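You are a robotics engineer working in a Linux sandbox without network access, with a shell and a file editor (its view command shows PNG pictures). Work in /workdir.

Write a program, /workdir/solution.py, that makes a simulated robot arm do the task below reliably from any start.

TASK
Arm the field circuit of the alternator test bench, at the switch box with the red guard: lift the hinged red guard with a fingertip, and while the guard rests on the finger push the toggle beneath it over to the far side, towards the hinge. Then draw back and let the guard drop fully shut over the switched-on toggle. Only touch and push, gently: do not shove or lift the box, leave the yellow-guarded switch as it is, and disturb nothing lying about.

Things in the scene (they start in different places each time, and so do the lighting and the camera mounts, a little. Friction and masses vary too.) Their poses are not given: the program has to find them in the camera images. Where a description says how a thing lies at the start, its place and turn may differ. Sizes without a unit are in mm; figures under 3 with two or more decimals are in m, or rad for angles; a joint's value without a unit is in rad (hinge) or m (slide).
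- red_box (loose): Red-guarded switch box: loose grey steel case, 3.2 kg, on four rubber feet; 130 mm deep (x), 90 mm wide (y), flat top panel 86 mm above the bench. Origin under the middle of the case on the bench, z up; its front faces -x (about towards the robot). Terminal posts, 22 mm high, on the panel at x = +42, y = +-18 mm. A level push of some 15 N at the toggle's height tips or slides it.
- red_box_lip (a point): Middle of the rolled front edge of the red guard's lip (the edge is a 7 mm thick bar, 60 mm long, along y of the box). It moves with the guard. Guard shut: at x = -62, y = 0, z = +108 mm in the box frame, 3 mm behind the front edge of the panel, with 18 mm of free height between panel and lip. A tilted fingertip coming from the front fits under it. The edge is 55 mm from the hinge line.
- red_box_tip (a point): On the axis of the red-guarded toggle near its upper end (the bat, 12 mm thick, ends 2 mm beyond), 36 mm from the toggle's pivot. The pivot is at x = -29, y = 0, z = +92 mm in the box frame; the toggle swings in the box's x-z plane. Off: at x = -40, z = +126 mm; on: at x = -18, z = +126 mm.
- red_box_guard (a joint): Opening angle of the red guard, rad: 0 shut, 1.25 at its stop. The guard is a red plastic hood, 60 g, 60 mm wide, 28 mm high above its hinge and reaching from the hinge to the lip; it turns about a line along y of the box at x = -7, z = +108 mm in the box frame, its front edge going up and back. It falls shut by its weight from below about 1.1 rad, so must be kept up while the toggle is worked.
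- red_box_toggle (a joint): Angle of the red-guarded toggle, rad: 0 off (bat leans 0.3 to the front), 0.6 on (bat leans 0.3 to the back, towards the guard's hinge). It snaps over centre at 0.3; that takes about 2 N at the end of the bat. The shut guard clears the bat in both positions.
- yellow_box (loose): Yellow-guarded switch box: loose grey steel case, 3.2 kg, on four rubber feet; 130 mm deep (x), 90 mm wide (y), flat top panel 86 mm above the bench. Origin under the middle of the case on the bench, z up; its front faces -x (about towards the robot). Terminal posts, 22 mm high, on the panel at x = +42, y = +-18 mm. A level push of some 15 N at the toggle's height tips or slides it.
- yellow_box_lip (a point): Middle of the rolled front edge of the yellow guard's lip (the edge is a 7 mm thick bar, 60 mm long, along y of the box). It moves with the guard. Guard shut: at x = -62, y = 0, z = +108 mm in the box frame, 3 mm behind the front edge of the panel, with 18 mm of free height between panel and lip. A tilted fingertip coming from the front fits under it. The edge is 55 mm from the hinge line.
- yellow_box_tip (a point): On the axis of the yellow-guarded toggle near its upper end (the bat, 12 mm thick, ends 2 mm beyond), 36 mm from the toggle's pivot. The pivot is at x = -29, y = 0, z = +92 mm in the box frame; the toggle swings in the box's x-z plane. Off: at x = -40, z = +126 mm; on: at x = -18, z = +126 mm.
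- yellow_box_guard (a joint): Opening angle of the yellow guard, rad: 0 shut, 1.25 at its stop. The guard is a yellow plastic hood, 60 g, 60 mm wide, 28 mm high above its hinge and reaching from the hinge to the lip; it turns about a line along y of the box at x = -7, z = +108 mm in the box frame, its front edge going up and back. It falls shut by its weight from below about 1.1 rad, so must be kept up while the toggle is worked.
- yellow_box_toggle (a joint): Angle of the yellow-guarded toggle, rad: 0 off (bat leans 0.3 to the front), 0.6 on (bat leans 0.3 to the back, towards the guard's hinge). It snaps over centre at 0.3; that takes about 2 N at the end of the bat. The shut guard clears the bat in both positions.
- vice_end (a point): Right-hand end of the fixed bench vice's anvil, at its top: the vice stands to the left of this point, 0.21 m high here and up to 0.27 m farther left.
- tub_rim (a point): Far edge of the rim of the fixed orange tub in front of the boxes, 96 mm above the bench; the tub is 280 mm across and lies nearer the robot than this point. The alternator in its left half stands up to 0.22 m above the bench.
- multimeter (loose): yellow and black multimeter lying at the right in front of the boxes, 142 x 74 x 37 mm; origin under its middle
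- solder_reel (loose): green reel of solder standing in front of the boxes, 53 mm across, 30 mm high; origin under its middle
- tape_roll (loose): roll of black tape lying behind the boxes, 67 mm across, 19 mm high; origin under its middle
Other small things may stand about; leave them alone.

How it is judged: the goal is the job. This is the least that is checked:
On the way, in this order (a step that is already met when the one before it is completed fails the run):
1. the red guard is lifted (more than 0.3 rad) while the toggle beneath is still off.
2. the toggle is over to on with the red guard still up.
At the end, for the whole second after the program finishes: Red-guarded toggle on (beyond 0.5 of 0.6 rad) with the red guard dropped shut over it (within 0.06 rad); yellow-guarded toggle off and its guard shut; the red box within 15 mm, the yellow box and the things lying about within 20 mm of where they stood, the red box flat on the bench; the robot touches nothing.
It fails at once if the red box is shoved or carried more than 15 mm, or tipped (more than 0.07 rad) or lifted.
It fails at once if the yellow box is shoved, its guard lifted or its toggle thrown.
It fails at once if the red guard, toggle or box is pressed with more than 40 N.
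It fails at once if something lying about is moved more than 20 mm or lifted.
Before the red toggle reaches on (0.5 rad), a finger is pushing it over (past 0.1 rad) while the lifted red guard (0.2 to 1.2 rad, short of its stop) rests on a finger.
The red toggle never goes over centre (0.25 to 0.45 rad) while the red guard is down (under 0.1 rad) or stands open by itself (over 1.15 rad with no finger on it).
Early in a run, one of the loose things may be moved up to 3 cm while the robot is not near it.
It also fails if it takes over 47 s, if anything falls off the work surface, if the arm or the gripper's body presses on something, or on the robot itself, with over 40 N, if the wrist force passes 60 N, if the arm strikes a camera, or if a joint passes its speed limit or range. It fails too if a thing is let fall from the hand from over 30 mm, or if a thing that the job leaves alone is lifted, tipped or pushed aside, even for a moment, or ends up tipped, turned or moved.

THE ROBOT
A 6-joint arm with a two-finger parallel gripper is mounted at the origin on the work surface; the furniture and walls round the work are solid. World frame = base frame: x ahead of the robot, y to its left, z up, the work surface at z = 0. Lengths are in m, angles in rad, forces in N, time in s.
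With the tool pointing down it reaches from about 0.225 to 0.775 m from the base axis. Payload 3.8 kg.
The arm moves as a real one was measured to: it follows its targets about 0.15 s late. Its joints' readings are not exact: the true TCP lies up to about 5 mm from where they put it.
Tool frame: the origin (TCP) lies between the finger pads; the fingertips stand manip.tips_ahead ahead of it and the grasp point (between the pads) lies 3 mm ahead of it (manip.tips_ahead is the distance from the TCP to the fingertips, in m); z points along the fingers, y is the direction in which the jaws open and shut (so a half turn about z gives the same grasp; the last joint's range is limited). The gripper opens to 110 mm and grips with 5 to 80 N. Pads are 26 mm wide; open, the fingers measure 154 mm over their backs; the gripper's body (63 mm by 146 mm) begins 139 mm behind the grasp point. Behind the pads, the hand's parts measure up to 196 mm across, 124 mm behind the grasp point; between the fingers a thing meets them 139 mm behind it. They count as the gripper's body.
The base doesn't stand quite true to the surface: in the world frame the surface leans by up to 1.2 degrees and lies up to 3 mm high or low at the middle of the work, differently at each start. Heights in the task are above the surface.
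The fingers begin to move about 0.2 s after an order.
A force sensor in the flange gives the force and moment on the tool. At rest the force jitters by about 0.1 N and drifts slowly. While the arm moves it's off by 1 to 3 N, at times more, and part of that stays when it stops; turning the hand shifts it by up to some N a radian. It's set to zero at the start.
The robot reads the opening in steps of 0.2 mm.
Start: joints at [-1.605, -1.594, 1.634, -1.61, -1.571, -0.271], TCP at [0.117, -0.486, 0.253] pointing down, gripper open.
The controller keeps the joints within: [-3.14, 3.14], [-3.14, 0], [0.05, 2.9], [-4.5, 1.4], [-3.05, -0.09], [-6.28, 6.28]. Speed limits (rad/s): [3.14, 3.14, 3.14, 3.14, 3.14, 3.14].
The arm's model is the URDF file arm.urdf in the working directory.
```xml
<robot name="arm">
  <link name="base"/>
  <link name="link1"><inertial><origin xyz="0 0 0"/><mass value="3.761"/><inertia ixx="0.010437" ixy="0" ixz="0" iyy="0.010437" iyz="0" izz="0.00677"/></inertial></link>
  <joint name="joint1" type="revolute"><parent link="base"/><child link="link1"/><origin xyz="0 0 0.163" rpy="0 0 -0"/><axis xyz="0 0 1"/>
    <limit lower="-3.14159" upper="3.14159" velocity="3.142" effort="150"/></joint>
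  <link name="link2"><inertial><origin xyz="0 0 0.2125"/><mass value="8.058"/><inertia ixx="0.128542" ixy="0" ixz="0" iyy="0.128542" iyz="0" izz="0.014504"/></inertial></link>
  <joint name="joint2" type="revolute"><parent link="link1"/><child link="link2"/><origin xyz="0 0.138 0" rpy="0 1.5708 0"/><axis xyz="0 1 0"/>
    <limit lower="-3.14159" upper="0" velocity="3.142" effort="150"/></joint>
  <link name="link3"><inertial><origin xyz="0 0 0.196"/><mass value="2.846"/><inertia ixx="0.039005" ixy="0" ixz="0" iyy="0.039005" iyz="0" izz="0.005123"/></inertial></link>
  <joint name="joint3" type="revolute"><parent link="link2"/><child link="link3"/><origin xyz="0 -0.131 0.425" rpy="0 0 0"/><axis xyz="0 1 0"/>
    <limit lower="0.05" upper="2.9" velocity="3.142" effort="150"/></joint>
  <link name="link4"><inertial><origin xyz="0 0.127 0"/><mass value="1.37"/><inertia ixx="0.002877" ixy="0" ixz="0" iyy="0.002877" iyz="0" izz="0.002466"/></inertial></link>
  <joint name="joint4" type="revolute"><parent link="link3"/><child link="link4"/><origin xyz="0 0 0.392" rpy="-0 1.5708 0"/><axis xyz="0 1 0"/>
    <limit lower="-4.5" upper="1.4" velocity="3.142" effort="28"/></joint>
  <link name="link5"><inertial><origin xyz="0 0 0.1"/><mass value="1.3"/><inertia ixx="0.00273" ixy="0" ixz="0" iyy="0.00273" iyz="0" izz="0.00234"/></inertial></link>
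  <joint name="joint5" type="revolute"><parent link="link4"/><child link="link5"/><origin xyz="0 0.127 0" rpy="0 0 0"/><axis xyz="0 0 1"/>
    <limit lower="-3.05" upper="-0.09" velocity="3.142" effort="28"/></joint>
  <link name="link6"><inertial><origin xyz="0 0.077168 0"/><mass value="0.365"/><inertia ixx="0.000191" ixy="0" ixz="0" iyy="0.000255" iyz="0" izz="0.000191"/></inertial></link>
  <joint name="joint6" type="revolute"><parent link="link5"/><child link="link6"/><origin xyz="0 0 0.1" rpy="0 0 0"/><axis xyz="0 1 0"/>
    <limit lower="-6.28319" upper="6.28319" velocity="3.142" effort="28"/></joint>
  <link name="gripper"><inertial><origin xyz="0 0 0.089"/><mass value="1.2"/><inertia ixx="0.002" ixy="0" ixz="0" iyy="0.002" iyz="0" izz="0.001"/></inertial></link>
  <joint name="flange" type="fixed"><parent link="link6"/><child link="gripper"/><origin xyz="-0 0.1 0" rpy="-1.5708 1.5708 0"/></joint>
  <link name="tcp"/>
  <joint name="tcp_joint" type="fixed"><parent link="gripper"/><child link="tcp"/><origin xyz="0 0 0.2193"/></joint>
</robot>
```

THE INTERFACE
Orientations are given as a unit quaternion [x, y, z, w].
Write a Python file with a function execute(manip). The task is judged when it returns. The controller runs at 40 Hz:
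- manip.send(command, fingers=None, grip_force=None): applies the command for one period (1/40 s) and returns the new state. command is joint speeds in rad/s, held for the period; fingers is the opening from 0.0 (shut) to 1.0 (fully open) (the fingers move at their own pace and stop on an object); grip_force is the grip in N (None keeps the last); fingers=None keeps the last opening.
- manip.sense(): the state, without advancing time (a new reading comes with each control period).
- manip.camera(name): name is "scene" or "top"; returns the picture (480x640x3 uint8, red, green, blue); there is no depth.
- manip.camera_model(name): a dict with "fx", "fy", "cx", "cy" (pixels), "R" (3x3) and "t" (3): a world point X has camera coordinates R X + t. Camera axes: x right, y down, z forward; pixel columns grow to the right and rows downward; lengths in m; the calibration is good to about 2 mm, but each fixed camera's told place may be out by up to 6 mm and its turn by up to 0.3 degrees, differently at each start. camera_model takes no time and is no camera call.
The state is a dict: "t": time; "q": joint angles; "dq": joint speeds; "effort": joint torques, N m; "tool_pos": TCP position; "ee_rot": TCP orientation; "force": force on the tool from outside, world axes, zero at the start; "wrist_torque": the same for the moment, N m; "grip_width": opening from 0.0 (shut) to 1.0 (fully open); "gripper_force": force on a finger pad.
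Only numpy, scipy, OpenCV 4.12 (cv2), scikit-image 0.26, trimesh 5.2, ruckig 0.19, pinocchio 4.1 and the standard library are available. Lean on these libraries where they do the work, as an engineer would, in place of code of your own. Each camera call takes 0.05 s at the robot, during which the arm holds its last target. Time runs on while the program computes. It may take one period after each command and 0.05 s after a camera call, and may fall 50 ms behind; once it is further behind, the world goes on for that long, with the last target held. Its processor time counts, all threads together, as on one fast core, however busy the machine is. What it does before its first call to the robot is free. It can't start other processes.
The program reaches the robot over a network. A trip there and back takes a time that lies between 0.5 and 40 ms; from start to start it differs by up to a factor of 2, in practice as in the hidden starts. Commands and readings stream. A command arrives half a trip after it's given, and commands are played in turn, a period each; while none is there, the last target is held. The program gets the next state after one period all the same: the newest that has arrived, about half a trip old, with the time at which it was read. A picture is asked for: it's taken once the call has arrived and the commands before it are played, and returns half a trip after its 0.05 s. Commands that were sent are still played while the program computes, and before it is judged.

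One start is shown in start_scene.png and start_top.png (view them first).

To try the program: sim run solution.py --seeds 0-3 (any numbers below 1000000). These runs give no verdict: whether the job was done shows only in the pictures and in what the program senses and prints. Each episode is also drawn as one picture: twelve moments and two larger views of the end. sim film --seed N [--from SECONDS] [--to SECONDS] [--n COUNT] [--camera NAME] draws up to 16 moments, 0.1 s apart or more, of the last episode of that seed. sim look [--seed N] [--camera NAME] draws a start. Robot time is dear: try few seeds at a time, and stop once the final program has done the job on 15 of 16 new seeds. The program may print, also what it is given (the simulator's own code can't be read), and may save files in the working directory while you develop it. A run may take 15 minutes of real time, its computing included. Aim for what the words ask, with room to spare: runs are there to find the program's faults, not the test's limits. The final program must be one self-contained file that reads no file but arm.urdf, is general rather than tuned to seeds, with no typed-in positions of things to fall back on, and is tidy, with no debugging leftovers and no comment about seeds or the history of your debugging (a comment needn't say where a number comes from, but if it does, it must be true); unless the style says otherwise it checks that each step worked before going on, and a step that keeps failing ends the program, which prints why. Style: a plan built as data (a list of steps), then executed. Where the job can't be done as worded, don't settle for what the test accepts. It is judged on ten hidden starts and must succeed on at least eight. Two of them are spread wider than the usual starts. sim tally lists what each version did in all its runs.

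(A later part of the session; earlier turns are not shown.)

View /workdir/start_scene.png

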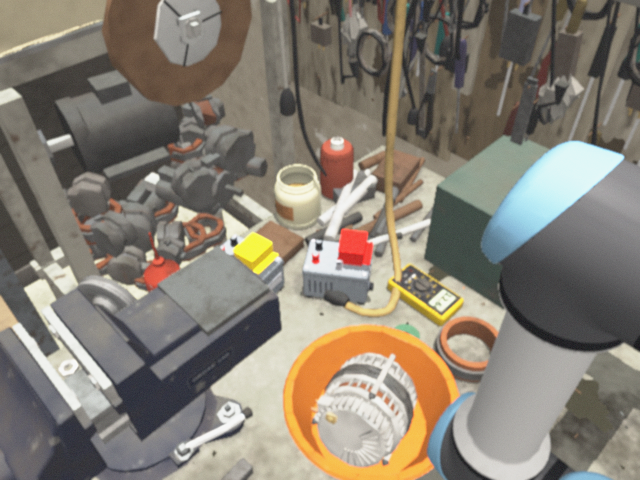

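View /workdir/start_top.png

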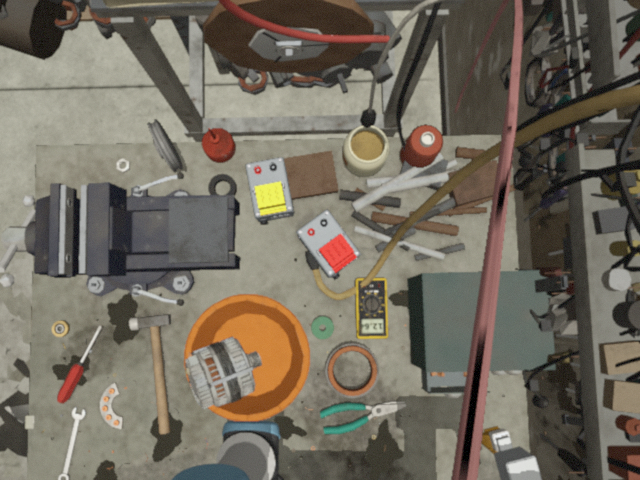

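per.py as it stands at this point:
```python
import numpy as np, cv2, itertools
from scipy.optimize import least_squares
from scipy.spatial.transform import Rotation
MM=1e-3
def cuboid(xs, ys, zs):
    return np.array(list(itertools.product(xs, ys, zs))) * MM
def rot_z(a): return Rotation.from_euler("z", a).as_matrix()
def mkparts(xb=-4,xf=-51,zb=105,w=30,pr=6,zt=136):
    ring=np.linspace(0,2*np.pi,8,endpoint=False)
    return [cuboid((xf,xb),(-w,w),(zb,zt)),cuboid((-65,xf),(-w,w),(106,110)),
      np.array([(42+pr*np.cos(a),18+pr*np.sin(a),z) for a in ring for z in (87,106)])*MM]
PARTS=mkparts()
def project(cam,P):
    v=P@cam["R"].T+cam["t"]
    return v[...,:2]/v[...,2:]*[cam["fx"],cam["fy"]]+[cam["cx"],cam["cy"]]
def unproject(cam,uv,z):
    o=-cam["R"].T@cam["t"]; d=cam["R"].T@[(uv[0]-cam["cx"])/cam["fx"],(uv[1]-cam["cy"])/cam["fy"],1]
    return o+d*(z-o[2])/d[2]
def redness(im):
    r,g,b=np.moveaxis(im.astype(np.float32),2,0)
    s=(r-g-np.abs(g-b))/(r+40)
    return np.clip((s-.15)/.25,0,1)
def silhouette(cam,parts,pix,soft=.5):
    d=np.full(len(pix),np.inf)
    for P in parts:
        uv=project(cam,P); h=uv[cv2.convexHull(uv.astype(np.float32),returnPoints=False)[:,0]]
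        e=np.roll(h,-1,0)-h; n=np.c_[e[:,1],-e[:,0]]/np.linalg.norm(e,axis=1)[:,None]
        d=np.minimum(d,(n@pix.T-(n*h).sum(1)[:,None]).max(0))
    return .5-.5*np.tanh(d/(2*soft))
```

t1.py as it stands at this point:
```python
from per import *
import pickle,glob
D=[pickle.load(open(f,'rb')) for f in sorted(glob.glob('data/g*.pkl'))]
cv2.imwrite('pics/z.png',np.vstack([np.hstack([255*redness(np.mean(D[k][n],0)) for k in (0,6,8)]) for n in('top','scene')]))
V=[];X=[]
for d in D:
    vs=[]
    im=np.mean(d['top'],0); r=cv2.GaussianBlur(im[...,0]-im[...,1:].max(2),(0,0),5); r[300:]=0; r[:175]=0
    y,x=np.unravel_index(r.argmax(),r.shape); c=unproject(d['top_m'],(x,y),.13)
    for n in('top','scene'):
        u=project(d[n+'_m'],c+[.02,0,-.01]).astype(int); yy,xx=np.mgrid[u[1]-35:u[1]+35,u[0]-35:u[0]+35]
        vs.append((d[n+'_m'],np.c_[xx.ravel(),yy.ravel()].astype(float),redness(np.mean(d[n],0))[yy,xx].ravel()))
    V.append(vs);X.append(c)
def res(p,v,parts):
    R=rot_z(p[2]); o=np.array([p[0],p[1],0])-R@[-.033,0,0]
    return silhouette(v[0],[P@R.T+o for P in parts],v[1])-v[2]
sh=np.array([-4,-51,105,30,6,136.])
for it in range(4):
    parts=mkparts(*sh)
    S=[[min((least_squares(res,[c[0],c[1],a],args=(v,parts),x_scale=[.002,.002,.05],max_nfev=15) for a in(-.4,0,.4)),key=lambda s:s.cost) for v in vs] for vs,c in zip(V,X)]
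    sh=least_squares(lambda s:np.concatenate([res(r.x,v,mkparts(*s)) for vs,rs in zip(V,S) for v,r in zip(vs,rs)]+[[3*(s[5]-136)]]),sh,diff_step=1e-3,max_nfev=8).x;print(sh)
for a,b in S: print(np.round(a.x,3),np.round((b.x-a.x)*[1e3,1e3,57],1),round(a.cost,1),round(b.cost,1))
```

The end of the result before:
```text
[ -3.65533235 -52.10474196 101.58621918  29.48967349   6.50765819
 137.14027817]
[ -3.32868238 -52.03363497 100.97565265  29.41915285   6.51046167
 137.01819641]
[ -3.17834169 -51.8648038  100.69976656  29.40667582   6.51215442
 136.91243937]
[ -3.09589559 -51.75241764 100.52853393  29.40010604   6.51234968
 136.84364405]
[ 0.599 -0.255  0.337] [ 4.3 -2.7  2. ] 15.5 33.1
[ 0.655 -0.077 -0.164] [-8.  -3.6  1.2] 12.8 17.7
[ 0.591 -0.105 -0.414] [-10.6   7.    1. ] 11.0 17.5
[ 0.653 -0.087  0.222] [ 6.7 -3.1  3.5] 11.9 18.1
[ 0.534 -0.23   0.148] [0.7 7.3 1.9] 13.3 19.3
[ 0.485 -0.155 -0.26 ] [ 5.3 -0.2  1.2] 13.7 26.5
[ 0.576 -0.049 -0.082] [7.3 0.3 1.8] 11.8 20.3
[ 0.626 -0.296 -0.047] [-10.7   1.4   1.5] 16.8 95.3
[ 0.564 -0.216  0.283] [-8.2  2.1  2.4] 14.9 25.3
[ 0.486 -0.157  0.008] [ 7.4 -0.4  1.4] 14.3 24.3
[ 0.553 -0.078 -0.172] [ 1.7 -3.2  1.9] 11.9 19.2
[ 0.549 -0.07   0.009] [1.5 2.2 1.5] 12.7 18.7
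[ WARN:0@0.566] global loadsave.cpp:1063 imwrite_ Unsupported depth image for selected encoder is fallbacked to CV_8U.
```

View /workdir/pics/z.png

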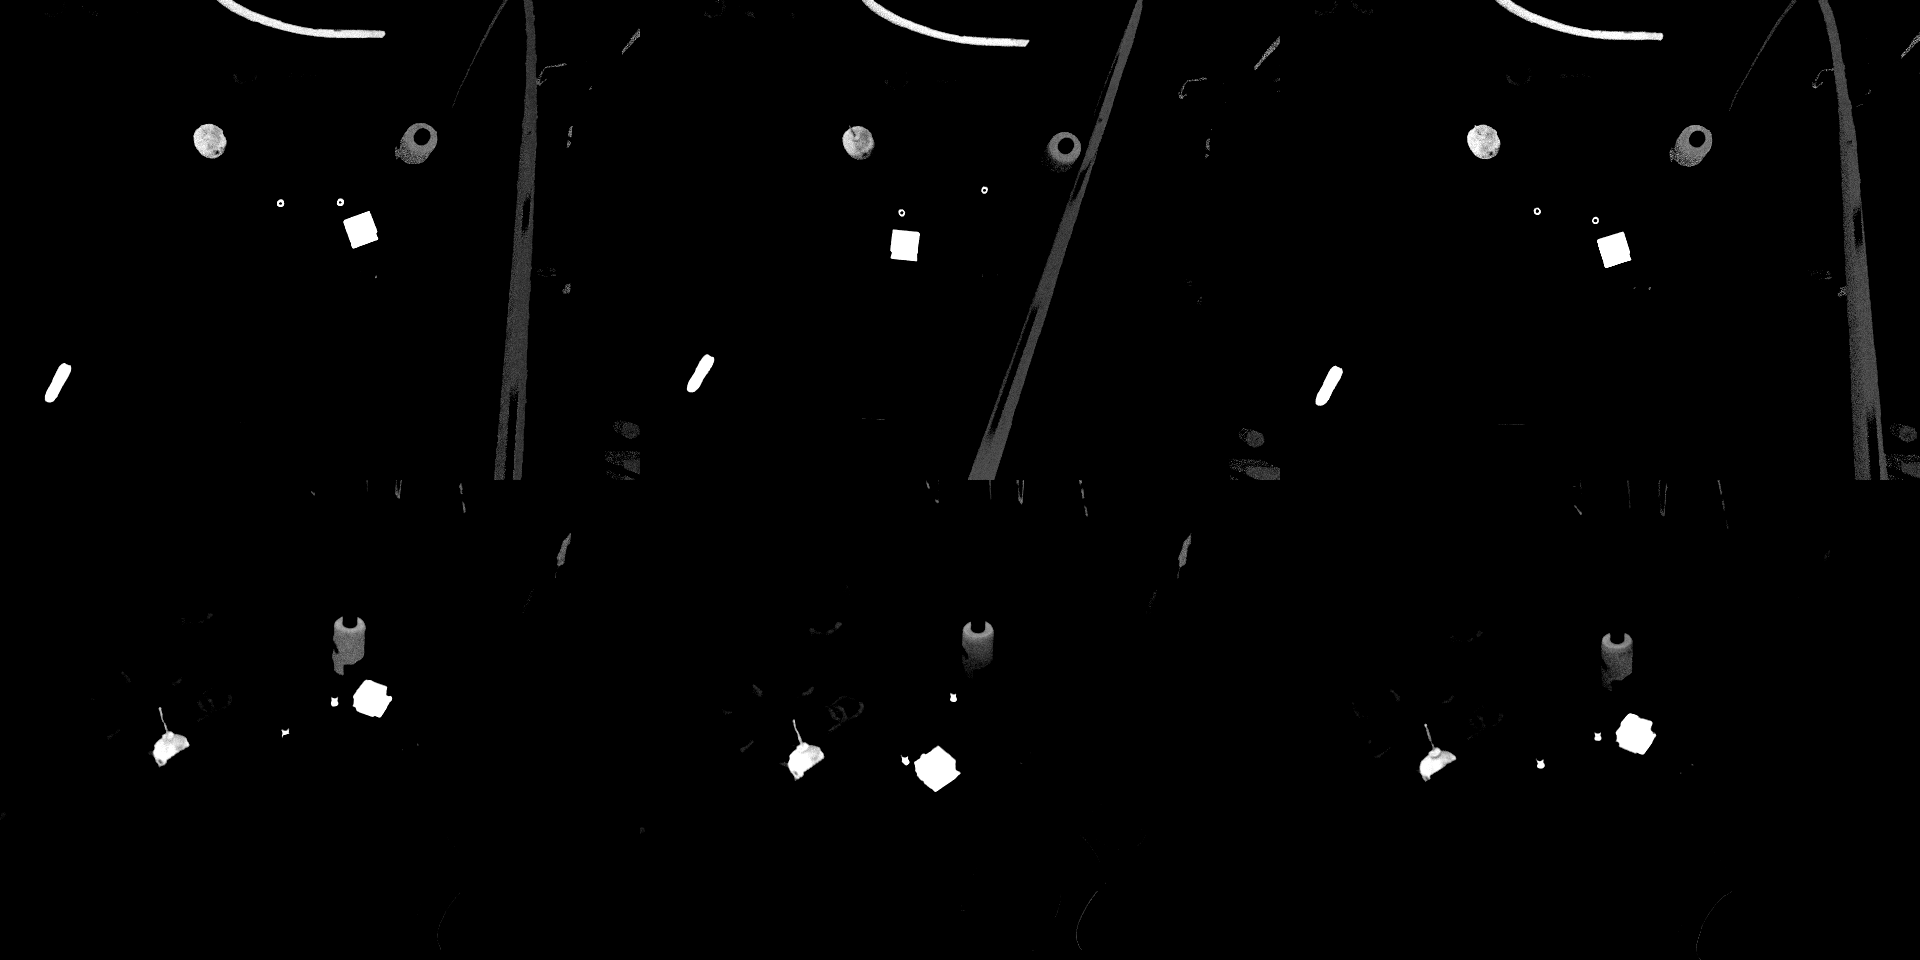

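```bash
cd /workdir; python3 - <<'E'
s=open('t1.py').read()
s=s.replace("sh=np.array([-4,-51,105,30,6,136.])","""def mkparts(xb,xf,zb,w,pr,zt,pz0,pz1,lz0,lz1,lx,py):
    ring=np.linspace(0,2*np.pi,8,endpoint=False)
    return [cuboid((xf,xb),(-w,w),(zb,zt)),cuboid((lx,xf),(-w,w),(lz0,lz1)),np.array([(42+pr*np.cos(a),py+pr*np.sin(a),z) for a in ring for z in (pz0,pz1)])*MM]
sh=np.array([-3,-52,101,30,6,136.,87,106,106,110,-65,18])""").replace("range(4)","range(7)").replace("[3*(s[5]-136)]","[3*(s[5]-136),3*(s[10]+65.5)]").replace("print(sh)","print(sh.round(1))")
open('t2.py','w').write(s)
E
OMP_NUM_THREADS=1 python3 t2.py 2>/dev/null
cat > t3.py <<'E'
exec(open('base.py').read())
from per import unproject
D=pickle.load(open(sorted(__import__('glob').glob('data/g*'))[2],'rb'))
for n,uv,z in (('alt',(205,385),.2),('alt2',(245,345),.15),('green',(422,275),.2),('green',(422,365),.2),('vice',(235,260),.21),('tub',(248,297),.096)): print(n,unproject(D['top_m'],uv,z).round(3))
for a in (.8,.9):
  for x,y,yaw in [(.5,-.15,-.55),(.55,-.03,-.55),(.55,-.03,0),(.5,-.15,0),(.5,-.25,.55),(.58,-.05,.55),(.7,-.33,.55),(.7,-.33,-.55)]:
   for tp in ((-80,74),(-180,190)):
    R=ori(yaw,a,-np.pi/2); tip=np.array([x,y,0])+Rot.from_euler('z',yaw).apply([tp[0]/1e3,0,tp[1]/1e3])
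    s=-np.sign(R[2,1]); p=tip-R@[0,s*.055,.022]
    q=ik(p,R,[-.8,-1.9,2.3,-2.4,-1.1,-1.5]); fk(q)
    w1=Dt.oMi[5].translation; cap=w1-.06*Dt.oMi[5].rotation[:,2]
    print(a,x,y,yaw,s,q.round(2),'j4',Dt.oMi[4].translation.round(2),'cap',cap.round(2))
E
python3 t3.py
```

```text
[ -3.1 -51.9 100.2  29.4   7.4 136.7  87.8  97.4 106.2 109.4 -65.1  17.9]
[ -3.2 -51.6 100.   29.4   7.4 136.7  87.2  96.7 106.4 109.6 -65.2  18. ]
[ -3.2 -51.6  99.9  29.4   7.4 136.6  86.9  96.4 106.4 109.7 -65.2  18.2]
[ -3.2 -51.6  99.8  29.4   7.4 136.6  86.7  96.2 106.3 109.7 -65.3  18.4]
[ -3.3 -51.6  99.7  29.4   7.4 136.5  86.6  96.  106.3 109.7 -65.3  18.5]
[ -3.3 -51.6  99.6  29.4   7.5 136.5  86.4  95.9 106.2 109.7 -65.3  18.5]
[ -3.3 -51.6  99.5  29.4   7.5 136.4  86.3  95.8 106.1 109.7 -65.3  18.6]
[ 0.599 -0.255  0.328] [ 4.6 -3.4  0.7] 14.1 29.2
[ 0.655 -0.077 -0.166] [-7.9 -4.   0.5] 12.2 12.4
[ 0.591 -0.105 -0.416] [-10.6   6.7   0.3] 10.4 12.8
[ 0.653 -0.086  0.217] [ 7.  -3.6  2.7] 11.4 13.2
[ 0.535 -0.23   0.142] [1.1 6.8 0.6] 13.2 17.4
[ 0.485 -0.155 -0.262] [ 5.4 -0.6  0.7] 13.1 18.9
[ 0.576 -0.049 -0.084] [ 7.4 -0.1  1.2] 11.3 13.8
[ 0.626 -0.296 -0.056] [-10.5   0.9   0.6] 15.8 90.6
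[ 0.564 -0.216  0.277] [-7.9  1.6  0.9] 15.0 22.2
[ 0.487 -0.157  0.005] [ 7.6 -0.9  0.3] 13.9 19.8
[ 0.554 -0.078 -0.174] [ 1.9 -3.6  1.3] 11.2 12.7
[ 0.549 -0.07   0.006] [1.8 1.8 0.7] 12.4 13.1
alt [0.291 0.08  0.2  ]
alt2 [0.367 0.003 0.15 ]
green [ 0.501 -0.373  0.2  ]
green [ 0.318 -0.363  0.2  ]
vice [0.544 0.014 0.21 ]
tub [0.471 0.002 0.096]
0.8 0.5 -0.15 -0.55 1.0 [-0.55 -1.85  2.66 -3.15 -1.57 -1.57] j4 [ 0.14 -0.07  0.29] cap [0.17 0.06 0.25]
0.8 0.5 -0.15 -0.55 1.0 [-0.55 -2.49  2.53 -2.39 -1.57 -1.57] j4 [ 0.05 -0.02  0.4 ] cap [0.08 0.11 0.36]
0.8 0.55 -0.03 -0.55 1.0 [-0.06 -1.64  2.49 -3.13 -1.9  -1.21] j4 [ 0.23 -0.01  0.29] cap [0.19 0.12 0.25]
0.8 0.55 -0.03 -0.55 1.0 [ 0.14 -2.07  2.39 -2.53 -2.03 -1.03] j4 [0.17 0.03 0.41] cap [0.1  0.15 0.38]
0.8 0.55 -0.03 0 1.0 [-0.62 -1.85  2.63 -3.02 -1.15 -2.05] j4 [ 0.13 -0.09  0.3 ] cap [0.17 0.04 0.26]
0.8 0.55 -0.03 0 1.0 [-1.05 -2.61  2.48 -1.89 -0.92 -2.47] j4 [ 0.02 -0.02  0.43] cap [0.1  0.09 0.4 ]
0.8 0.5 -0.15 0 1.0 [-1.12 -2.    2.63 -2.6  -0.89 -2.55] j4 [ 0.07 -0.12  0.32] cap [ 0.16 -0.02  0.29]
0.8 0.5 -0.15 0 1.0 [-1.66 -2.52  2.34 -1.3  -0.8  -3.26] j4 [ 0.   -0.04  0.48] cap [0.14 0.01 0.49]
0.8 0.5 -0.25 0.55 1.0 [-1.27 -1.51  2.07 -1.89 -0.83 -3.48] j4 [ 0.11 -0.34  0.38] cap [ 0.22 -0.25  0.39]
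0.8 0.5 -0.25 0.55 1.0 [-1.48 -1.6   1.8  -1.36 -0.89 -3.74] j4 [ 0.04 -0.37  0.51] cap [ 0.16 -0.3   0.54]
0.8 0.58 -0.05 0.55 1.0 [-0.86 -1.65  2.32 -2.39 -0.81 -2.93] j4 [ 0.18 -0.2   0.34] cap [ 0.24 -0.08  0.33]
0.8 0.58 -0.05 0.55 1.0 [-1.15 -1.94  2.13 -1.64 -0.81 -3.32] j4 [ 0.1  -0.21  0.49] cap [ 0.19 -0.1   0.49]
0.8 0.7 -0.33 0.55 1.0 [-1.   -1.07  1.56 -2.07 -0.8  -3.12] j4 [ 0.3  -0.46  0.36] cap [ 0.38 -0.34  0.35]
0.8 0.7 -0.33 0.55 1.0 [-1.16 -1.21  1.4  -1.63 -0.81 -3.33] j4 [ 0.22 -0.49  0.49] cap [ 0.31 -0.38  0.49]
0.8 0.7 -0.33 -0.55 1.0 [-0.65 -1.25  2.05 -3.13 -1.5  -1.64] j4 [ 0.33 -0.24  0.29] cap [ 0.37 -0.11  0.25]
0.8 0.7 -0.33 -0.55 1.0 [-0.68 -1.67  2.15 -2.82 -1.48 -1.66] j4 [ 0.24 -0.19  0.4 ] cap [ 0.29 -0.06  0.36]
0.9 0.5 -0.15 -0.55 1.0 [-0.55 -1.85  2.57 -2.96 -1.57 -1.57] j4 [ 0.15 -0.09  0.31] cap [0.18 0.05 0.28]
0.9 0.5 -0.15 -0.55 1.0 [-0.55 -2.4   2.45 -2.29 -1.57 -1.57] j4 [ 0.07 -0.03  0.43] cap [0.1  0.1  0.39]
0.9 0.55 -0.03 -0.55 1.0 [-0.1  -1.67  2.42 -2.95 -1.84 -1.21] j4 [ 0.24 -0.02  0.32] cap [0.21 0.11 0.28]
0.9 0.55 -0.03 -0.55 1.0 [ 0.07 -2.06  2.32 -2.4  -1.94 -1.06] j4 [0.18 0.02 0.44] cap [0.12 0.14 0.4 ]
0.9 0.55 -0.03 0 1.0 [-0.56 -1.83  2.54 -2.87 -1.24 -2.03] j4 [ 0.16 -0.09  0.32] cap [0.19 0.04 0.29]
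0.9 0.55 -0.03 0 1.0 [-0.87 -2.45  2.42 -2.01 -1.08 -2.32] j4 [ 0.05 -0.04  0.45] cap [0.11 0.08 0.42]
0.9 0.5 -0.15 0 1.0 [-1.01 -1.95  2.55 -2.57 -1.01 -2.47] j4 [ 0.09 -0.14  0.34] cap [ 0.17 -0.02  0.31]
0.9 0.5 -0.15 0 1.0 [-1.46 -2.44  2.32 -1.54 -0.9  -3.  ] j4 [ 0.01 -0.06  0.48] cap [0.13 0.01 0.48]
0.9 0.5 -0.25 0.55 1.0 [-1.21 -1.52  2.05 -1.95 -0.91 -3.38] j4 [ 0.13 -0.33  0.39] cap [ 0.23 -0.23  0.4 ]
0.9 0.5 -0.25 0.55 1.0 [-1.42 -1.63  1.8  -1.44 -0.96 -3.63] j4 [ 0.06 -0.36  0.52] cap [ 0.18 -0.28  0.54]
0.9 0.58 -0.05 0.55 1.0 [-0.79 -1.64  2.27 -2.38 -0.92 -2.85] j4 [ 0.21 -0.2   0.36] cap [ 0.26 -0.07  0.35]
0.9 0.58 -0.05 0.55 1.0 [-1.06 -1.92  2.09 -1.71 -0.9  -3.2 ] j4 [ 0.12 -0.21  0.49] cap [ 0.2  -0.09  0.5 ]
0.9 0.7 -0.33 0.55 1.0 [-0.96 -1.08  1.51 -2.06 -0.9  -3.06] j4 [ 0.33 -0.45  0.37] cap [ 0.4  -0.33  0.37]
0.9 0.7 -0.33 0.55 1.0 [-1.11 -1.21  1.37 -1.66 -0.9  -3.26] j4 [ 0.24 -0.48  0.5 ] cap [ 0.33 -0.37  0.5 ]
0.9 0.7 -0.33 -0.55 1.0 [-0.65 -1.25  1.96 -2.94 -1.51 -1.65] j4 [ 0.35 -0.25  0.31] cap [ 0.39 -0.12  0.28]
0.9 0.7 -0.33 -0.55 1.0 [-0.67 -1.64  2.06 -2.65 -1.5  -1.66] j4 [ 0.26 -0.2   0.43] cap [ 0.3  -0.07  0.39]
```

```bash
cd /workdir; cat > solution.py <<'E'
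"""Arm the red-guarded switch: lift its guard on a fingertip, push the toggle over, let the guard shut.

The gripper stays open and is held nose down with one finger above the other. The lower finger is
the tool: its tip slides under the lip, its flat pad carries the guard and its tip pushes the toggle.
The cameras find the box to within about a centimetre; two light touches, on top of the guard and on
the front of the case, then fix the box's height and distance in the arm's own coordinates.
"""
import itertools
from dataclasses import dataclass
from typing import Callable

import cv2
import numpy as np
import pinocchio as pin
import ruckig
from scipy.optimize import least_squares

MM = 1e-3
DT = 1 / 40
CAMERAS = ("top", "scene")


def mm(*values):
    return np.array(values, float) * MM


def cuboid(xs, ys, zs):
    """Corners of a cuboid given by its bounds in mm."""
    return np.array(list(itertools.product(xs, ys, zs)), float) * MM


def rot(axis, angle):
    return pin.utils.rotate(axis, float(angle))


# The switch box, in its own frame.
HINGE = mm(-7, 0, 108)
GUARD_MIDDLE = mm(-33, 0, 125)
GUARD_TOP_Z = 136 * MM
CASE_FRONT_X = -65 * MM
GUARD_PARTS = (cuboid((-52, -3), (-29.5, 29.5), (100, 136.5)), cuboid((-65.5, -52), (-29.5, 29.5), (106, 110)))
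RED_POST = np.array([mm(42 + 7.4 * np.cos(a), 18 + 7.4 * np.sin(a), z)
                     for a in np.arange(8) * np.pi / 4 for z in (86, 96)])

# The hand, in the tool frame. The working finger is the one on the +y side.
TILT = 0.9  # of the fingers below the level
HALF_OPENING = 55 * MM
HAND_PARTS = (
    *(np.vstack([cuboid((-16, 16), (s * 52, s * 60), (25,)), cuboid((-16, 16), (s * 52, s * 92), (-45, -100))])
      for s in (-1, 1)),
    *(cuboid((-22, 22), (s * 50, s * 101), (-92, -140)) for s in (-1, 1)),
    cuboid((-36, 36), (-78, 78), (-132, -220)),
    cuboid((-55, 55), (-55, 55), (-220, -390)),
)

# Fingertip stations, in the box frame.
OVER_GUARD = mm(-30, 0, 185)
ABOVE_GUARD = mm(-30, 0, 149)
CLEAR_OF_LIP = mm(-86, 0, 149)
BEFORE_CASE = mm(-79, 0, 74)
BEFORE_GAP = mm(-76, 0, 93)
UNDER_LIP = mm(-56, 0, 93)
LIFTED = mm(-51, 0, 117)
THROWN = mm(-29, 0, 117)
AWAY = mm(-105, 0, 170)

# The fingertip's way from the start to the work, in the world frame.
TRANSIT_HEIGHT = 0.36
READY = np.array([0.42, -0.27, 0.33])

FAST, BRISK, SLOW, CREEP = 0.25, 0.08, 0.02, 0.005  # m/s
TOUCH_FORCE = 1.5
WORK_FORCE_LIMIT = 8.0
FREE_FORCE_LIMIT = 14.0
PROBE_REACH = 30 * MM


class StepFailed(Exception):
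    """A step did not do what it should."""


# ---------------------------------------------------------------------------------------- vision

def project(cam, points):
    v = points @ cam["R"].T + cam["t"]
    return v[..., :2] / v[..., 2:] * [cam["fx"], cam["fy"]] + [cam["cx"], cam["cy"]]


def eye(cam):
    return -cam["R"].T @ cam["t"]


def unproject(cam, pixel, height):
    ray = cam["R"].T @ [(pixel[0] - cam["cx"]) / cam["fx"], (pixel[1] - cam["cy"]) / cam["fy"], 1]
    return eye(cam) + ray * (height - eye(cam)[2]) / ray[2]


def box_pose(middle, yaw):
    """Pose of an upright box from the middle of its guard and its turn."""
    turn = rot("z", yaw)
    return pin.SE3(turn, middle - turn @ GUARD_MIDDLE)


def placed(pose, points):
    return points @ pose.rotation.T + pose.translation


def silhouette(cam, parts, pixels):
    """How much of each pixel (0..1) the convex parts cover."""
    distance = np.full(len(pixels), np.inf)
    for part in parts:
        uv = project(cam, part)
        hull = uv[cv2.convexHull(uv.astype(np.float32), returnPoints=False)[:, 0]]
        edges = np.roll(hull, -1, 0) - hull
        normals = edges[:, ::-1] * [1, -1] / np.linalg.norm(edges, axis=1)[:, None]
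        distance = np.minimum(distance, (normals @ pixels.T - (normals * hull).sum(1)[:, None]).max(0))
    return 0.5 - 0.5 * np.tanh(distance)


class View:
    """One picture, reduced to how red each pixel is and whether something may hide the guard there."""

    def __init__(self, cam, image, hand):
        self.cam = cam
        r, g, b = np.moveaxis(image.astype(np.float32), 2, 0)
        self.red = np.clip(((r - g - np.abs(g - b)) / (r + 40) - 0.15) / 0.25, 0, 1)
        hidden = ((g - b) / (r + 40) > 0.17).astype(np.uint8)  # the hose, the fingers, the yellow guard
        hidden = cv2.dilate(cv2.medianBlur(hidden, 3), np.ones((3, 3), np.uint8))
        for part in HAND_PARTS:
            outline = cv2.convexHull(np.round(project(cam, placed(hand, part))).astype(np.int32))
            cv2.fillConvexPoly(hidden, outline, 1)
        self.clear = (hidden == 0) | (self.red > 0.9)

    def red_spots(self):
        """Where the middle of the guard would be if it were each of the sizeable red patches."""
        _, _, stats, centres = cv2.connectedComponentsWithStats((self.red > 0.7).astype(np.uint8))
        return [unproject(self.cam, centre, GUARD_MIDDLE[2])
                for centre, area in zip(centres[1:], stats[1:, cv2.CC_STAT_AREA]) if 150 < area < 3000]

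    def patch(self, point, stride=1, radius=40):
        """The unhidden pixels round a world point, and their redness."""
        u, v = np.round(project(self.cam, point)).astype(int)
        rows, cols = np.mgrid[v - radius:v + radius:stride, u - radius:u + radius:stride].reshape(2, -1)
        inside = (rows >= 0) & (rows < self.red.shape[0]) & (cols >= 0) & (cols < self.red.shape[1])
        rows, cols = rows[inside], cols[inside]
        clear = self.clear[rows, cols]
        return np.c_[cols, rows][clear].astype(float), self.red[rows, cols][clear]

    def render(self, pose, pixels, opening=0.0):
        guard = [(part - HINGE) @ rot("y", opening).T + HINGE for part in GUARD_PARTS]
        return silhouette(self.cam, [placed(pose, part) for part in (*guard, RED_POST)], pixels)

    def fit(self, spot):
        """Fit the shut guard and the red post to the red near a spot; None if they are not there."""
        def misfit(params, pixels, red):
            return self.render(box_pose(np.r_[params[:2], GUARD_MIDDLE[2]], params[2]), pixels) - red

        coarse, fine = self.patch(spot, 2), self.patch(spot)
        if coarse[1].sum() < 40:
            return None
        options = dict(x_scale=[2 * MM, 2 * MM, 0.05], max_nfev=10, ftol=1e-3)
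        rough = min((least_squares(misfit, [*spot[:2], yaw], args=coarse, **options) for yaw in (-0.5, 0, 0.5)),
                    key=lambda result: result.cost)
        best = least_squares(misfit, rough.x, args=fine, **options)
        middle, yaw = np.r_[best.x[:2], GUARD_MIDDLE[2]], best.x[2]
        pose, drawn, red = box_pose(middle, yaw), best.fun + fine[1], fine[1] * (fine[1] > 0.4)
        match = np.minimum(drawn, red).sum() / max(np.maximum(drawn, red).sum(), 1)
        outline = project(self.cam, placed(pose, np.vstack(GUARD_PARTS))).astype(np.float32)
        seen = min(drawn.sum() / cv2.contourArea(cv2.convexHull(outline)), 1)
        post = self.patch(pose.act(RED_POST.mean(0)), radius=3)[1]
        if match < 0.65 or seen < 0.35:
            return None
        return Sighting(self, middle, yaw, match * seen ** 3, post.sum() > 6)


@dataclass
class Sighting:
    """The box as one camera sees it, taking the bench to be at z = 0."""
    view: View
    middle: np.ndarray
    yaw: float
    quality: float
    has_post: bool


def find_guard(views):
    """Sightings, by camera, of the red patch that is most like the guard with its post beside it."""
    spots = []
    for spot in (spot for view in views.values() for spot in view.red_spots()):
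        within_reach = spot[0] > 0.3 and np.hypot(*spot[:2]) < 0.9
        if within_reach and all(np.linalg.norm(spot - other) > 25 * MM for other in spots):
            spots.append(spot)
    candidates = []
    for spot in spots:
        sightings = {name: sighting for name, view in views.items() if (sighting := view.fit(spot))}
        if any(sighting.has_post for sighting in sightings.values()):
            candidates.append(sightings)
    if not candidates:
        raise StepFailed("no red guard in the pictures")
    return max(candidates, key=lambda sightings: sum(s.quality for s in sightings.values()))


def fuse(sightings, ray_error=4 * MM, bench_error=2.5 * MM):
    """The box pose that best agrees with the cameras' lines of sight and with the bench's height."""
    rows, values = [np.array([[0, 0, 1 / bench_error]])], [[GUARD_MIDDLE[2] / bench_error]]
    for s in sightings:
        ray = s.middle - eye(s.view.cam)
        across = (np.eye(3) - np.outer(ray, ray) / (ray @ ray)) * np.sqrt(s.quality) / ray_error
        rows.append(across)
        values.append(across @ s.middle)
    middle = np.linalg.lstsq(np.vstack(rows), np.concatenate(values), rcond=None)[0]
    return box_pose(middle, np.average([s.yaw for s in sightings], weights=[s.quality for s in sightings]))


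def guard_opening(views, sightings):
    """The guard angle that best explains the pictures, each camera keeping its own idea of the box."""
    angles = np.arange(0, 1.26, 0.04)
    misfit = np.zeros(len(angles))
    for name, s in sightings.items():
        pose = box_pose(s.middle, s.yaw)
        pixels, red = views[name].patch(s.middle)
        misfit += [np.sum((views[name].render(pose, pixels, angle) - red) ** 2) for angle in angles]
    return angles[misfit.argmin()]


# ------------------------------------------------------------------------------------------- arm

def profile(distance, speed, acceleration):
    """A jerk-limited move from rest to rest, as the share of the way done after each period."""
    wish = ruckig.InputParameter(1)
    wish.current_position, wish.target_position = [0.0], [distance]
    wish.max_velocity, wish.max_acceleration, wish.max_jerk = [speed], [acceleration], [8 * acceleration]
    path = ruckig.Trajectory(1)
    ruckig.Ruckig(1).calculate(wish, path)
    times = np.minimum(np.arange(1, np.ceil(path.duration / DT) + 1) * DT, path.duration)
    return [path.at_time(t)[0][0] / distance for t in times]


def hand_turn(yaw):
    """Tool orientation facing along a heading, tilted down, with the working finger underneath."""
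    return rot("z", yaw) @ rot("y", np.pi / 2 + TILT) @ rot("z", -np.pi / 2)


class Arm:
    """Moves the tip of the working finger, watching the wrist force."""
    LOWER = np.array([-3.14, -3.14, 0.05, -4.5, -3.05, -6.28]) + 0.03
    UPPER = np.array([3.14, 0, 2.9, 1.4, -0.09, 6.28]) - 0.03
    MAX_JOINT_SPEED = 2.2

    def __init__(self, manip):
        self.manip = manip
        self.model = pin.buildModelFromUrdf("arm.urdf")
        self.data = self.model.createData()
        self.tcp = self.model.getFrameId("tcp")
        self.tip_in_tool = pin.SE3(np.eye(3), np.array([0, HALF_OPENING, manip.tips_ahead]))
        self.state = manip.sense()
        self.target = np.array(self.state["q"])
        self.forces = [np.array(self.state["force"])]

    def tool(self, q):
        pin.framesForwardKinematics(self.model, self.data, np.asarray(q))
        return self.data.oMf[self.tcp].copy()

    def tip(self, q):
        return self.tool(q) * self.tip_in_tool

    def solve(self, tip, q):
        """Joint angles, near q, that put the fingertip at a pose."""
        goal = tip * self.tip_in_tool.inverse()
        for _ in range(100):
            error = pin.log6(self.tool(q).actInv(goal)).vector
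            if np.linalg.norm(error) < 1e-6:
                if np.all(q > self.LOWER) and np.all(q < self.UPPER):
                    return q
                break
            jacobian = pin.computeFrameJacobian(self.model, self.data, q, self.tcp, pin.LOCAL)
            change = np.linalg.solve(jacobian.T @ jacobian + 1e-6 * np.eye(6), jacobian.T @ error)
            q = q + change * min(1, 0.3 / np.abs(change).max())
        raise StepFailed(f"the fingertip cannot reach {np.round(tip.translation, 3)}")

    def send(self, q):
        """Head for joint angles for one period."""
        speed = (q - self.target) / DT
        speed /= max(1, np.abs(speed).max() / self.MAX_JOINT_SPEED)
        self.state = self.manip.send(speed, fingers=1.0)
        self.target = self.target + speed * DT
        self.forces.append(np.array(self.state["force"]))

    def rest(self, seconds=0.3):
        for _ in range(round(seconds / DT)):
            self.send(self.target)

    def force(self, periods):
        return np.mean(self.forces[-periods:], axis=0)

    def follow(self, path, force_limit):
        """Play joint angles; if the force passes the limit, return to before the contact and fail.

        Returns the measured fingertip positions and the forces on the way."""
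        tare, record = self.force(4), []
        for done, q in enumerate(path):
            self.send(q)
            record.append((self.tip(self.state["q"]).translation, self.forces[-1] - tare))
            push = np.linalg.norm(self.force(2) - tare)
            if push > force_limit:
                for back in path[max(done - 16, 0):done][::-1]:
                    self.send(back)
                self.rest()
                raise StepFailed(f"the hand met {push:.0f} N")
        return [np.array(column) for column in zip(*record)]

    def line(self, position, turn, speed):
        """Joint angles, a period apart, that take the fingertip straight to a pose."""
        start = self.tip(self.target)
        shift, twist = position - start.translation, pin.log3(start.rotation.T @ turn)
        length = max(np.linalg.norm(shift), 0.25 * np.linalg.norm(twist), 1e-5)
        path = [self.target]
        for s in profile(length, speed, max(2.5 * speed, 0.1)):
            path.append(self.solve(pin.SE3(start.rotation @ pin.exp3(s * twist), start.translation + s * shift),
                                   path[-1]))
        return path[1:]

    def move(self, position, turn, speed, force_limit):
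        return self.follow(self.line(position, turn, speed), force_limit)

    def swing(self, position, turn):
        """Move in joint space, for the long way through free air."""
        goal = self.solve(pin.SE3(turn, position), self.target)
        way = goal - self.target
        shares = profile(max(np.abs(way).max(), 1e-5), 1.0, 2.0)
        self.follow([self.target + s * way for s in shares], FREE_FORCE_LIMIT)

    def probe(self, direction):
        """Creep along a direction until something pushes back; back off and tell where it was."""
        self.rest()
        start = self.tip(self.target)
        path = self.line(start.translation + PROBE_REACH * direction, start.rotation, CREEP)
        for q in path:
            self.send(q)
            if (np.median(self.forces[-12:-4], axis=0) - self.forces[-1]) @ direction > TOUCH_FORCE:
                contact = self.tip(self.state["q"]).translation
                self.send(self.solve(pin.SE3(start.rotation, contact - 0.5 * MM * direction), self.target))
                self.move(contact - 5 * MM * direction, start.rotation, BRISK, FREE_FORCE_LIMIT)
                return contact
        self.move(start.translation, start.rotation, BRISK, FREE_FORCE_LIMIT)
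        raise StepFailed("the fingertip found nothing to touch")


# ------------------------------------------------------------------------------------------- job

class Job:
    """The actions the plan is made of, and what they have learnt about the box."""

    def __init__(self, manip):
        self.manip = manip
        self.arm = Arm(manip)
        self.sightings = {}
        self.box = None

    def look(self):
        self.arm.rest()
        hand = self.arm.tool(self.arm.state["q"])
        images = {name: self.manip.camera(name) for name in CAMERAS}
        return {name: View(self.manip.camera_model(name), images[name], hand) for name in CAMERAS}

    def rise(self):
        tip = self.arm.tip(self.arm.target)
        position = np.r_[tip.translation[:2], max(tip.translation[2], TRANSIT_HEIGHT)]
        self.arm.move(position, tip.rotation, FAST, FREE_FORCE_LIMIT)

    def get_ready(self):
        self.arm.swing(READY, hand_turn(0))

    def locate(self):
        self.sightings = find_guard(self.look())
        self.box = fuse(list(self.sightings.values()))

    def go(self, station, speed, force_limit=FREE_FORCE_LIMIT):
        return self.arm.move(self.box.act(station), self.box.rotation @ hand_turn(0), speed, force_limit)

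    def touch(self, direction, axis, level):
        """Touch a face of the box that lies at a level along a box axis, and correct the box pose."""
        contact = self.box.actInv(self.arm.probe(self.box.rotation @ direction))
        error = contact[axis] - level
        print("touch", axis, round(error * 1e3, 1))
        self.box.translation = self.box.translation + self.box.rotation[:, axis] * error

    def expect_guard(self, least, most):
        opening = guard_opening(self.look(), self.sightings)
        print("guard", opening)

    def throw(self):
        self.go(THROWN, 0.012, WORK_FORCE_LIMIT)


@dataclass
class Step:
    name: str
    action: Callable
    args: tuple = ()


PLAN = [
    Step("rise", Job.rise),
    Step("ready", Job.get_ready),
    Step("locate", Job.locate),
    Step("over", Job.go, (OVER_GUARD, FAST)),
    Step("above", Job.go, (ABOVE_GUARD, BRISK)),
    Step("touch top", Job.touch, (np.array([0, 0, -1.]), 2, GUARD_TOP_Z)),
    Step("clear", Job.go, (CLEAR_OF_LIP, BRISK)),
    Step("before", Job.go, (BEFORE_CASE, BRISK)),
    Step("touch front", Job.touch, (np.array([1., 0, 0]), 0, CASE_FRONT_X)),
    Step("gap", Job.go, (BEFORE_GAP, BRISK)),
    Step("shut?", Job.expect_guard, (0, .06)),
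    Step("under", Job.go, (UNDER_LIP, SLOW, WORK_FORCE_LIMIT)),
    Step("lift", Job.go, (LIFTED, SLOW, WORK_FORCE_LIMIT)),
    Step("up?", Job.expect_guard, (.3, 1)),
    Step("throw", Job.throw),
    Step("up?", Job.expect_guard, (.3, 1)),
    Step("back", Job.go, (LIFTED, SLOW, WORK_FORCE_LIMIT)),
    Step("lower", Job.go, (UNDER_LIP, SLOW, WORK_FORCE_LIMIT)),
    Step("out", Job.go, (BEFORE_GAP, SLOW, WORK_FORCE_LIMIT)),
    Step("away", Job.go, (AWAY, BRISK)),
    Step("shut?", Job.expect_guard, (0, .06)),
]


def execute(manip):
    job = Job(manip)
    for step in PLAN:
        try:
            step.action(job, *step.args)
        except StepFailed as failure:
            print(step.name, failure)
            return
        print(step.name, round(job.arm.state["t"], 2))
E
cat > tail.py <<'E'

# ---- development wrapper
_execute=execute
def execute(manip):
    import pickle,time
    class P:
        tips_ahead=property(lambda s:manip.tips_ahead)
        log=[];pics=[];job=None
        def sense(s): return manip.sense()
        def camera_model(s,n): return manip.camera_model(n)
        def camera(s,n):
            im=manip.camera(n); s.pics.append((n,im,manip.sense())); return im
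        def send(s,c,**k):
            st=manip.send(c,**k); s.log.append((st,np.array(c),None if s.job.box is None else s.job.box.homogeneous.copy())); return st
    p=P(); init=Job.__init__
    def i2(self,m): p.job=self; init(self,m)
    Job.__init__=i2
    try: _execute(p)
    finally:
        f=f"data/r{time.time_ns()}.pkl"; print(f)
        pickle.dump((p.log,p.pics,{n:manip.camera_model(n) for n in CAMERAS}),open(f,"wb"))
E
cat > t4.py <<'E'
from solution import *
import pickle,glob,time
class M:
    tips_ahead=.022
    def sense(s): return dict(q=np.array([-1.605, -1.594, 1.634, -1.61, -1.571, -0.271]),force=np.zeros(3))
a=Arm(M()); print(hand_turn(0))
q=a.solve(pin.SE3(hand_turn(0),READY),a.target); print(q, a.tool(q).translation)
for s in np.linspace(0,1,6):
    t=a.tip(a.target);t.translation=np.r_[t.translation[:2],.36]; q0=a.solve(t,a.target); print(a.tip(q0+s*(q-q0)).translation.round(2))
for f in sorted(glob.glob('data/g*')):
    d=pickle.load(open(f,'rb')); t=time.process_time()
    S=find_guard({n:View(d[n+'_m'],d[n][0],a.tool(a.target)) for n in CAMERAS})
    print(fuse(list(S.values())).translation.round(4),[(s.middle[:2].round(3),round(s.yaw,2),round(s.quality,2),int(s.has_post)) for s in S.values()].__repr__().replace('np.float64',''),round(time.process_time()-t,2))
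E
OMP_NUM_THREADS=1 python3 t4.py
```

```text
[[-4.79649396e-17 -7.83326910e-01  6.21609968e-01]
 [-1.00000000e+00  6.12323400e-17  0.00000000e+00]
 [-3.80626329e-17 -6.21609968e-01 -7.83326910e-01]]
[-1.19405972 -1.91285455  1.81028621 -1.75228149 -0.954497   -2.67390101] [ 0.44940759 -0.27        0.38142175]
[ 0.17 -0.47  0.36]
[ 0.24 -0.43  0.36]
[ 0.29 -0.38  0.35]
[ 0.33 -0.34  0.34]
[ 0.37 -0.3   0.33]
[ 0.42 -0.27  0.33]
[ 6.315e-01 -2.448e-01  5.000e-04] [(array([ 0.599, -0.255]), (0.33), (0.89), 1), (array([ 0.603, -0.258]), (0.35), (0.88), 1)] 0.33
[ 6.844e-01 -8.500e-02 -2.000e-04] [(array([ 0.655, -0.077]), (-0.16), (0.89), 1), (array([ 0.647, -0.081]), (-0.15), (0.92), 1)] 0.34
[ 0.6175 -0.1158 -0.0011] [(array([ 0.591, -0.105]), (-0.41), (0.89), 1), (array([ 0.58 , -0.098]), (-0.41), (0.92), 1)] 0.34
[ 0.6873 -0.0793  0.0007] [(array([ 0.653, -0.086]), (0.22), (0.89), 1), (array([ 0.66, -0.09]), (0.27), (0.91), 1)] 0.31
[ 5.682e-01 -2.218e-01 -5.000e-04] [(array([ 0.535, -0.23 ]), (0.15), (0.88), 1), (array([ 0.535, -0.223]), (0.16), (0.87), 1)] 0.31
[ 5.197e-01 -1.633e-01  4.000e-04] [(array([ 0.485, -0.155]), (-0.26), (0.88), 1), (array([ 0.491, -0.156]), (-0.24), (0.92), 1)] 0.3
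[ 6.12e-01 -5.04e-02  4.00e-04] [(array([ 0.576, -0.049]), (-0.08), (0.89), 1), (array([ 0.583, -0.049]), (-0.06), (0.92), 1)] 0.33
[ 6.555e-01 -2.986e-01 -6.000e-04] [(array([ 0.626, -0.296]), (-0.05), (0.9), 1), (array([ 0.616, -0.295]), (-0.04), (0.74), 1)] 0.32
[ 0.5926 -0.2068 -0.0006] [(array([ 0.564, -0.216]), (0.28), (0.89), 1), (array([ 0.556, -0.214]), (0.3), (0.89), 1)] 0.3
[ 0.5227 -0.1564  0.0006] [(array([ 0.487, -0.157]), (0.01), (0.89), 1), (array([ 0.494, -0.158]), (0.02), (0.9), 1)] 0.3
[ 5.866e-01 -8.440e-02  4.000e-04] [(array([ 0.554, -0.078]), (-0.17), (0.89), 1), (array([ 0.556, -0.081]), (-0.15), (0.92), 1)] 0.21
[ 0.5834 -0.0682 -0.    ] [(array([ 0.55, -0.07]), (0.01), (0.89), 1), (array([ 0.551, -0.068]), (0.02), (0.92), 1)] 0.33
```

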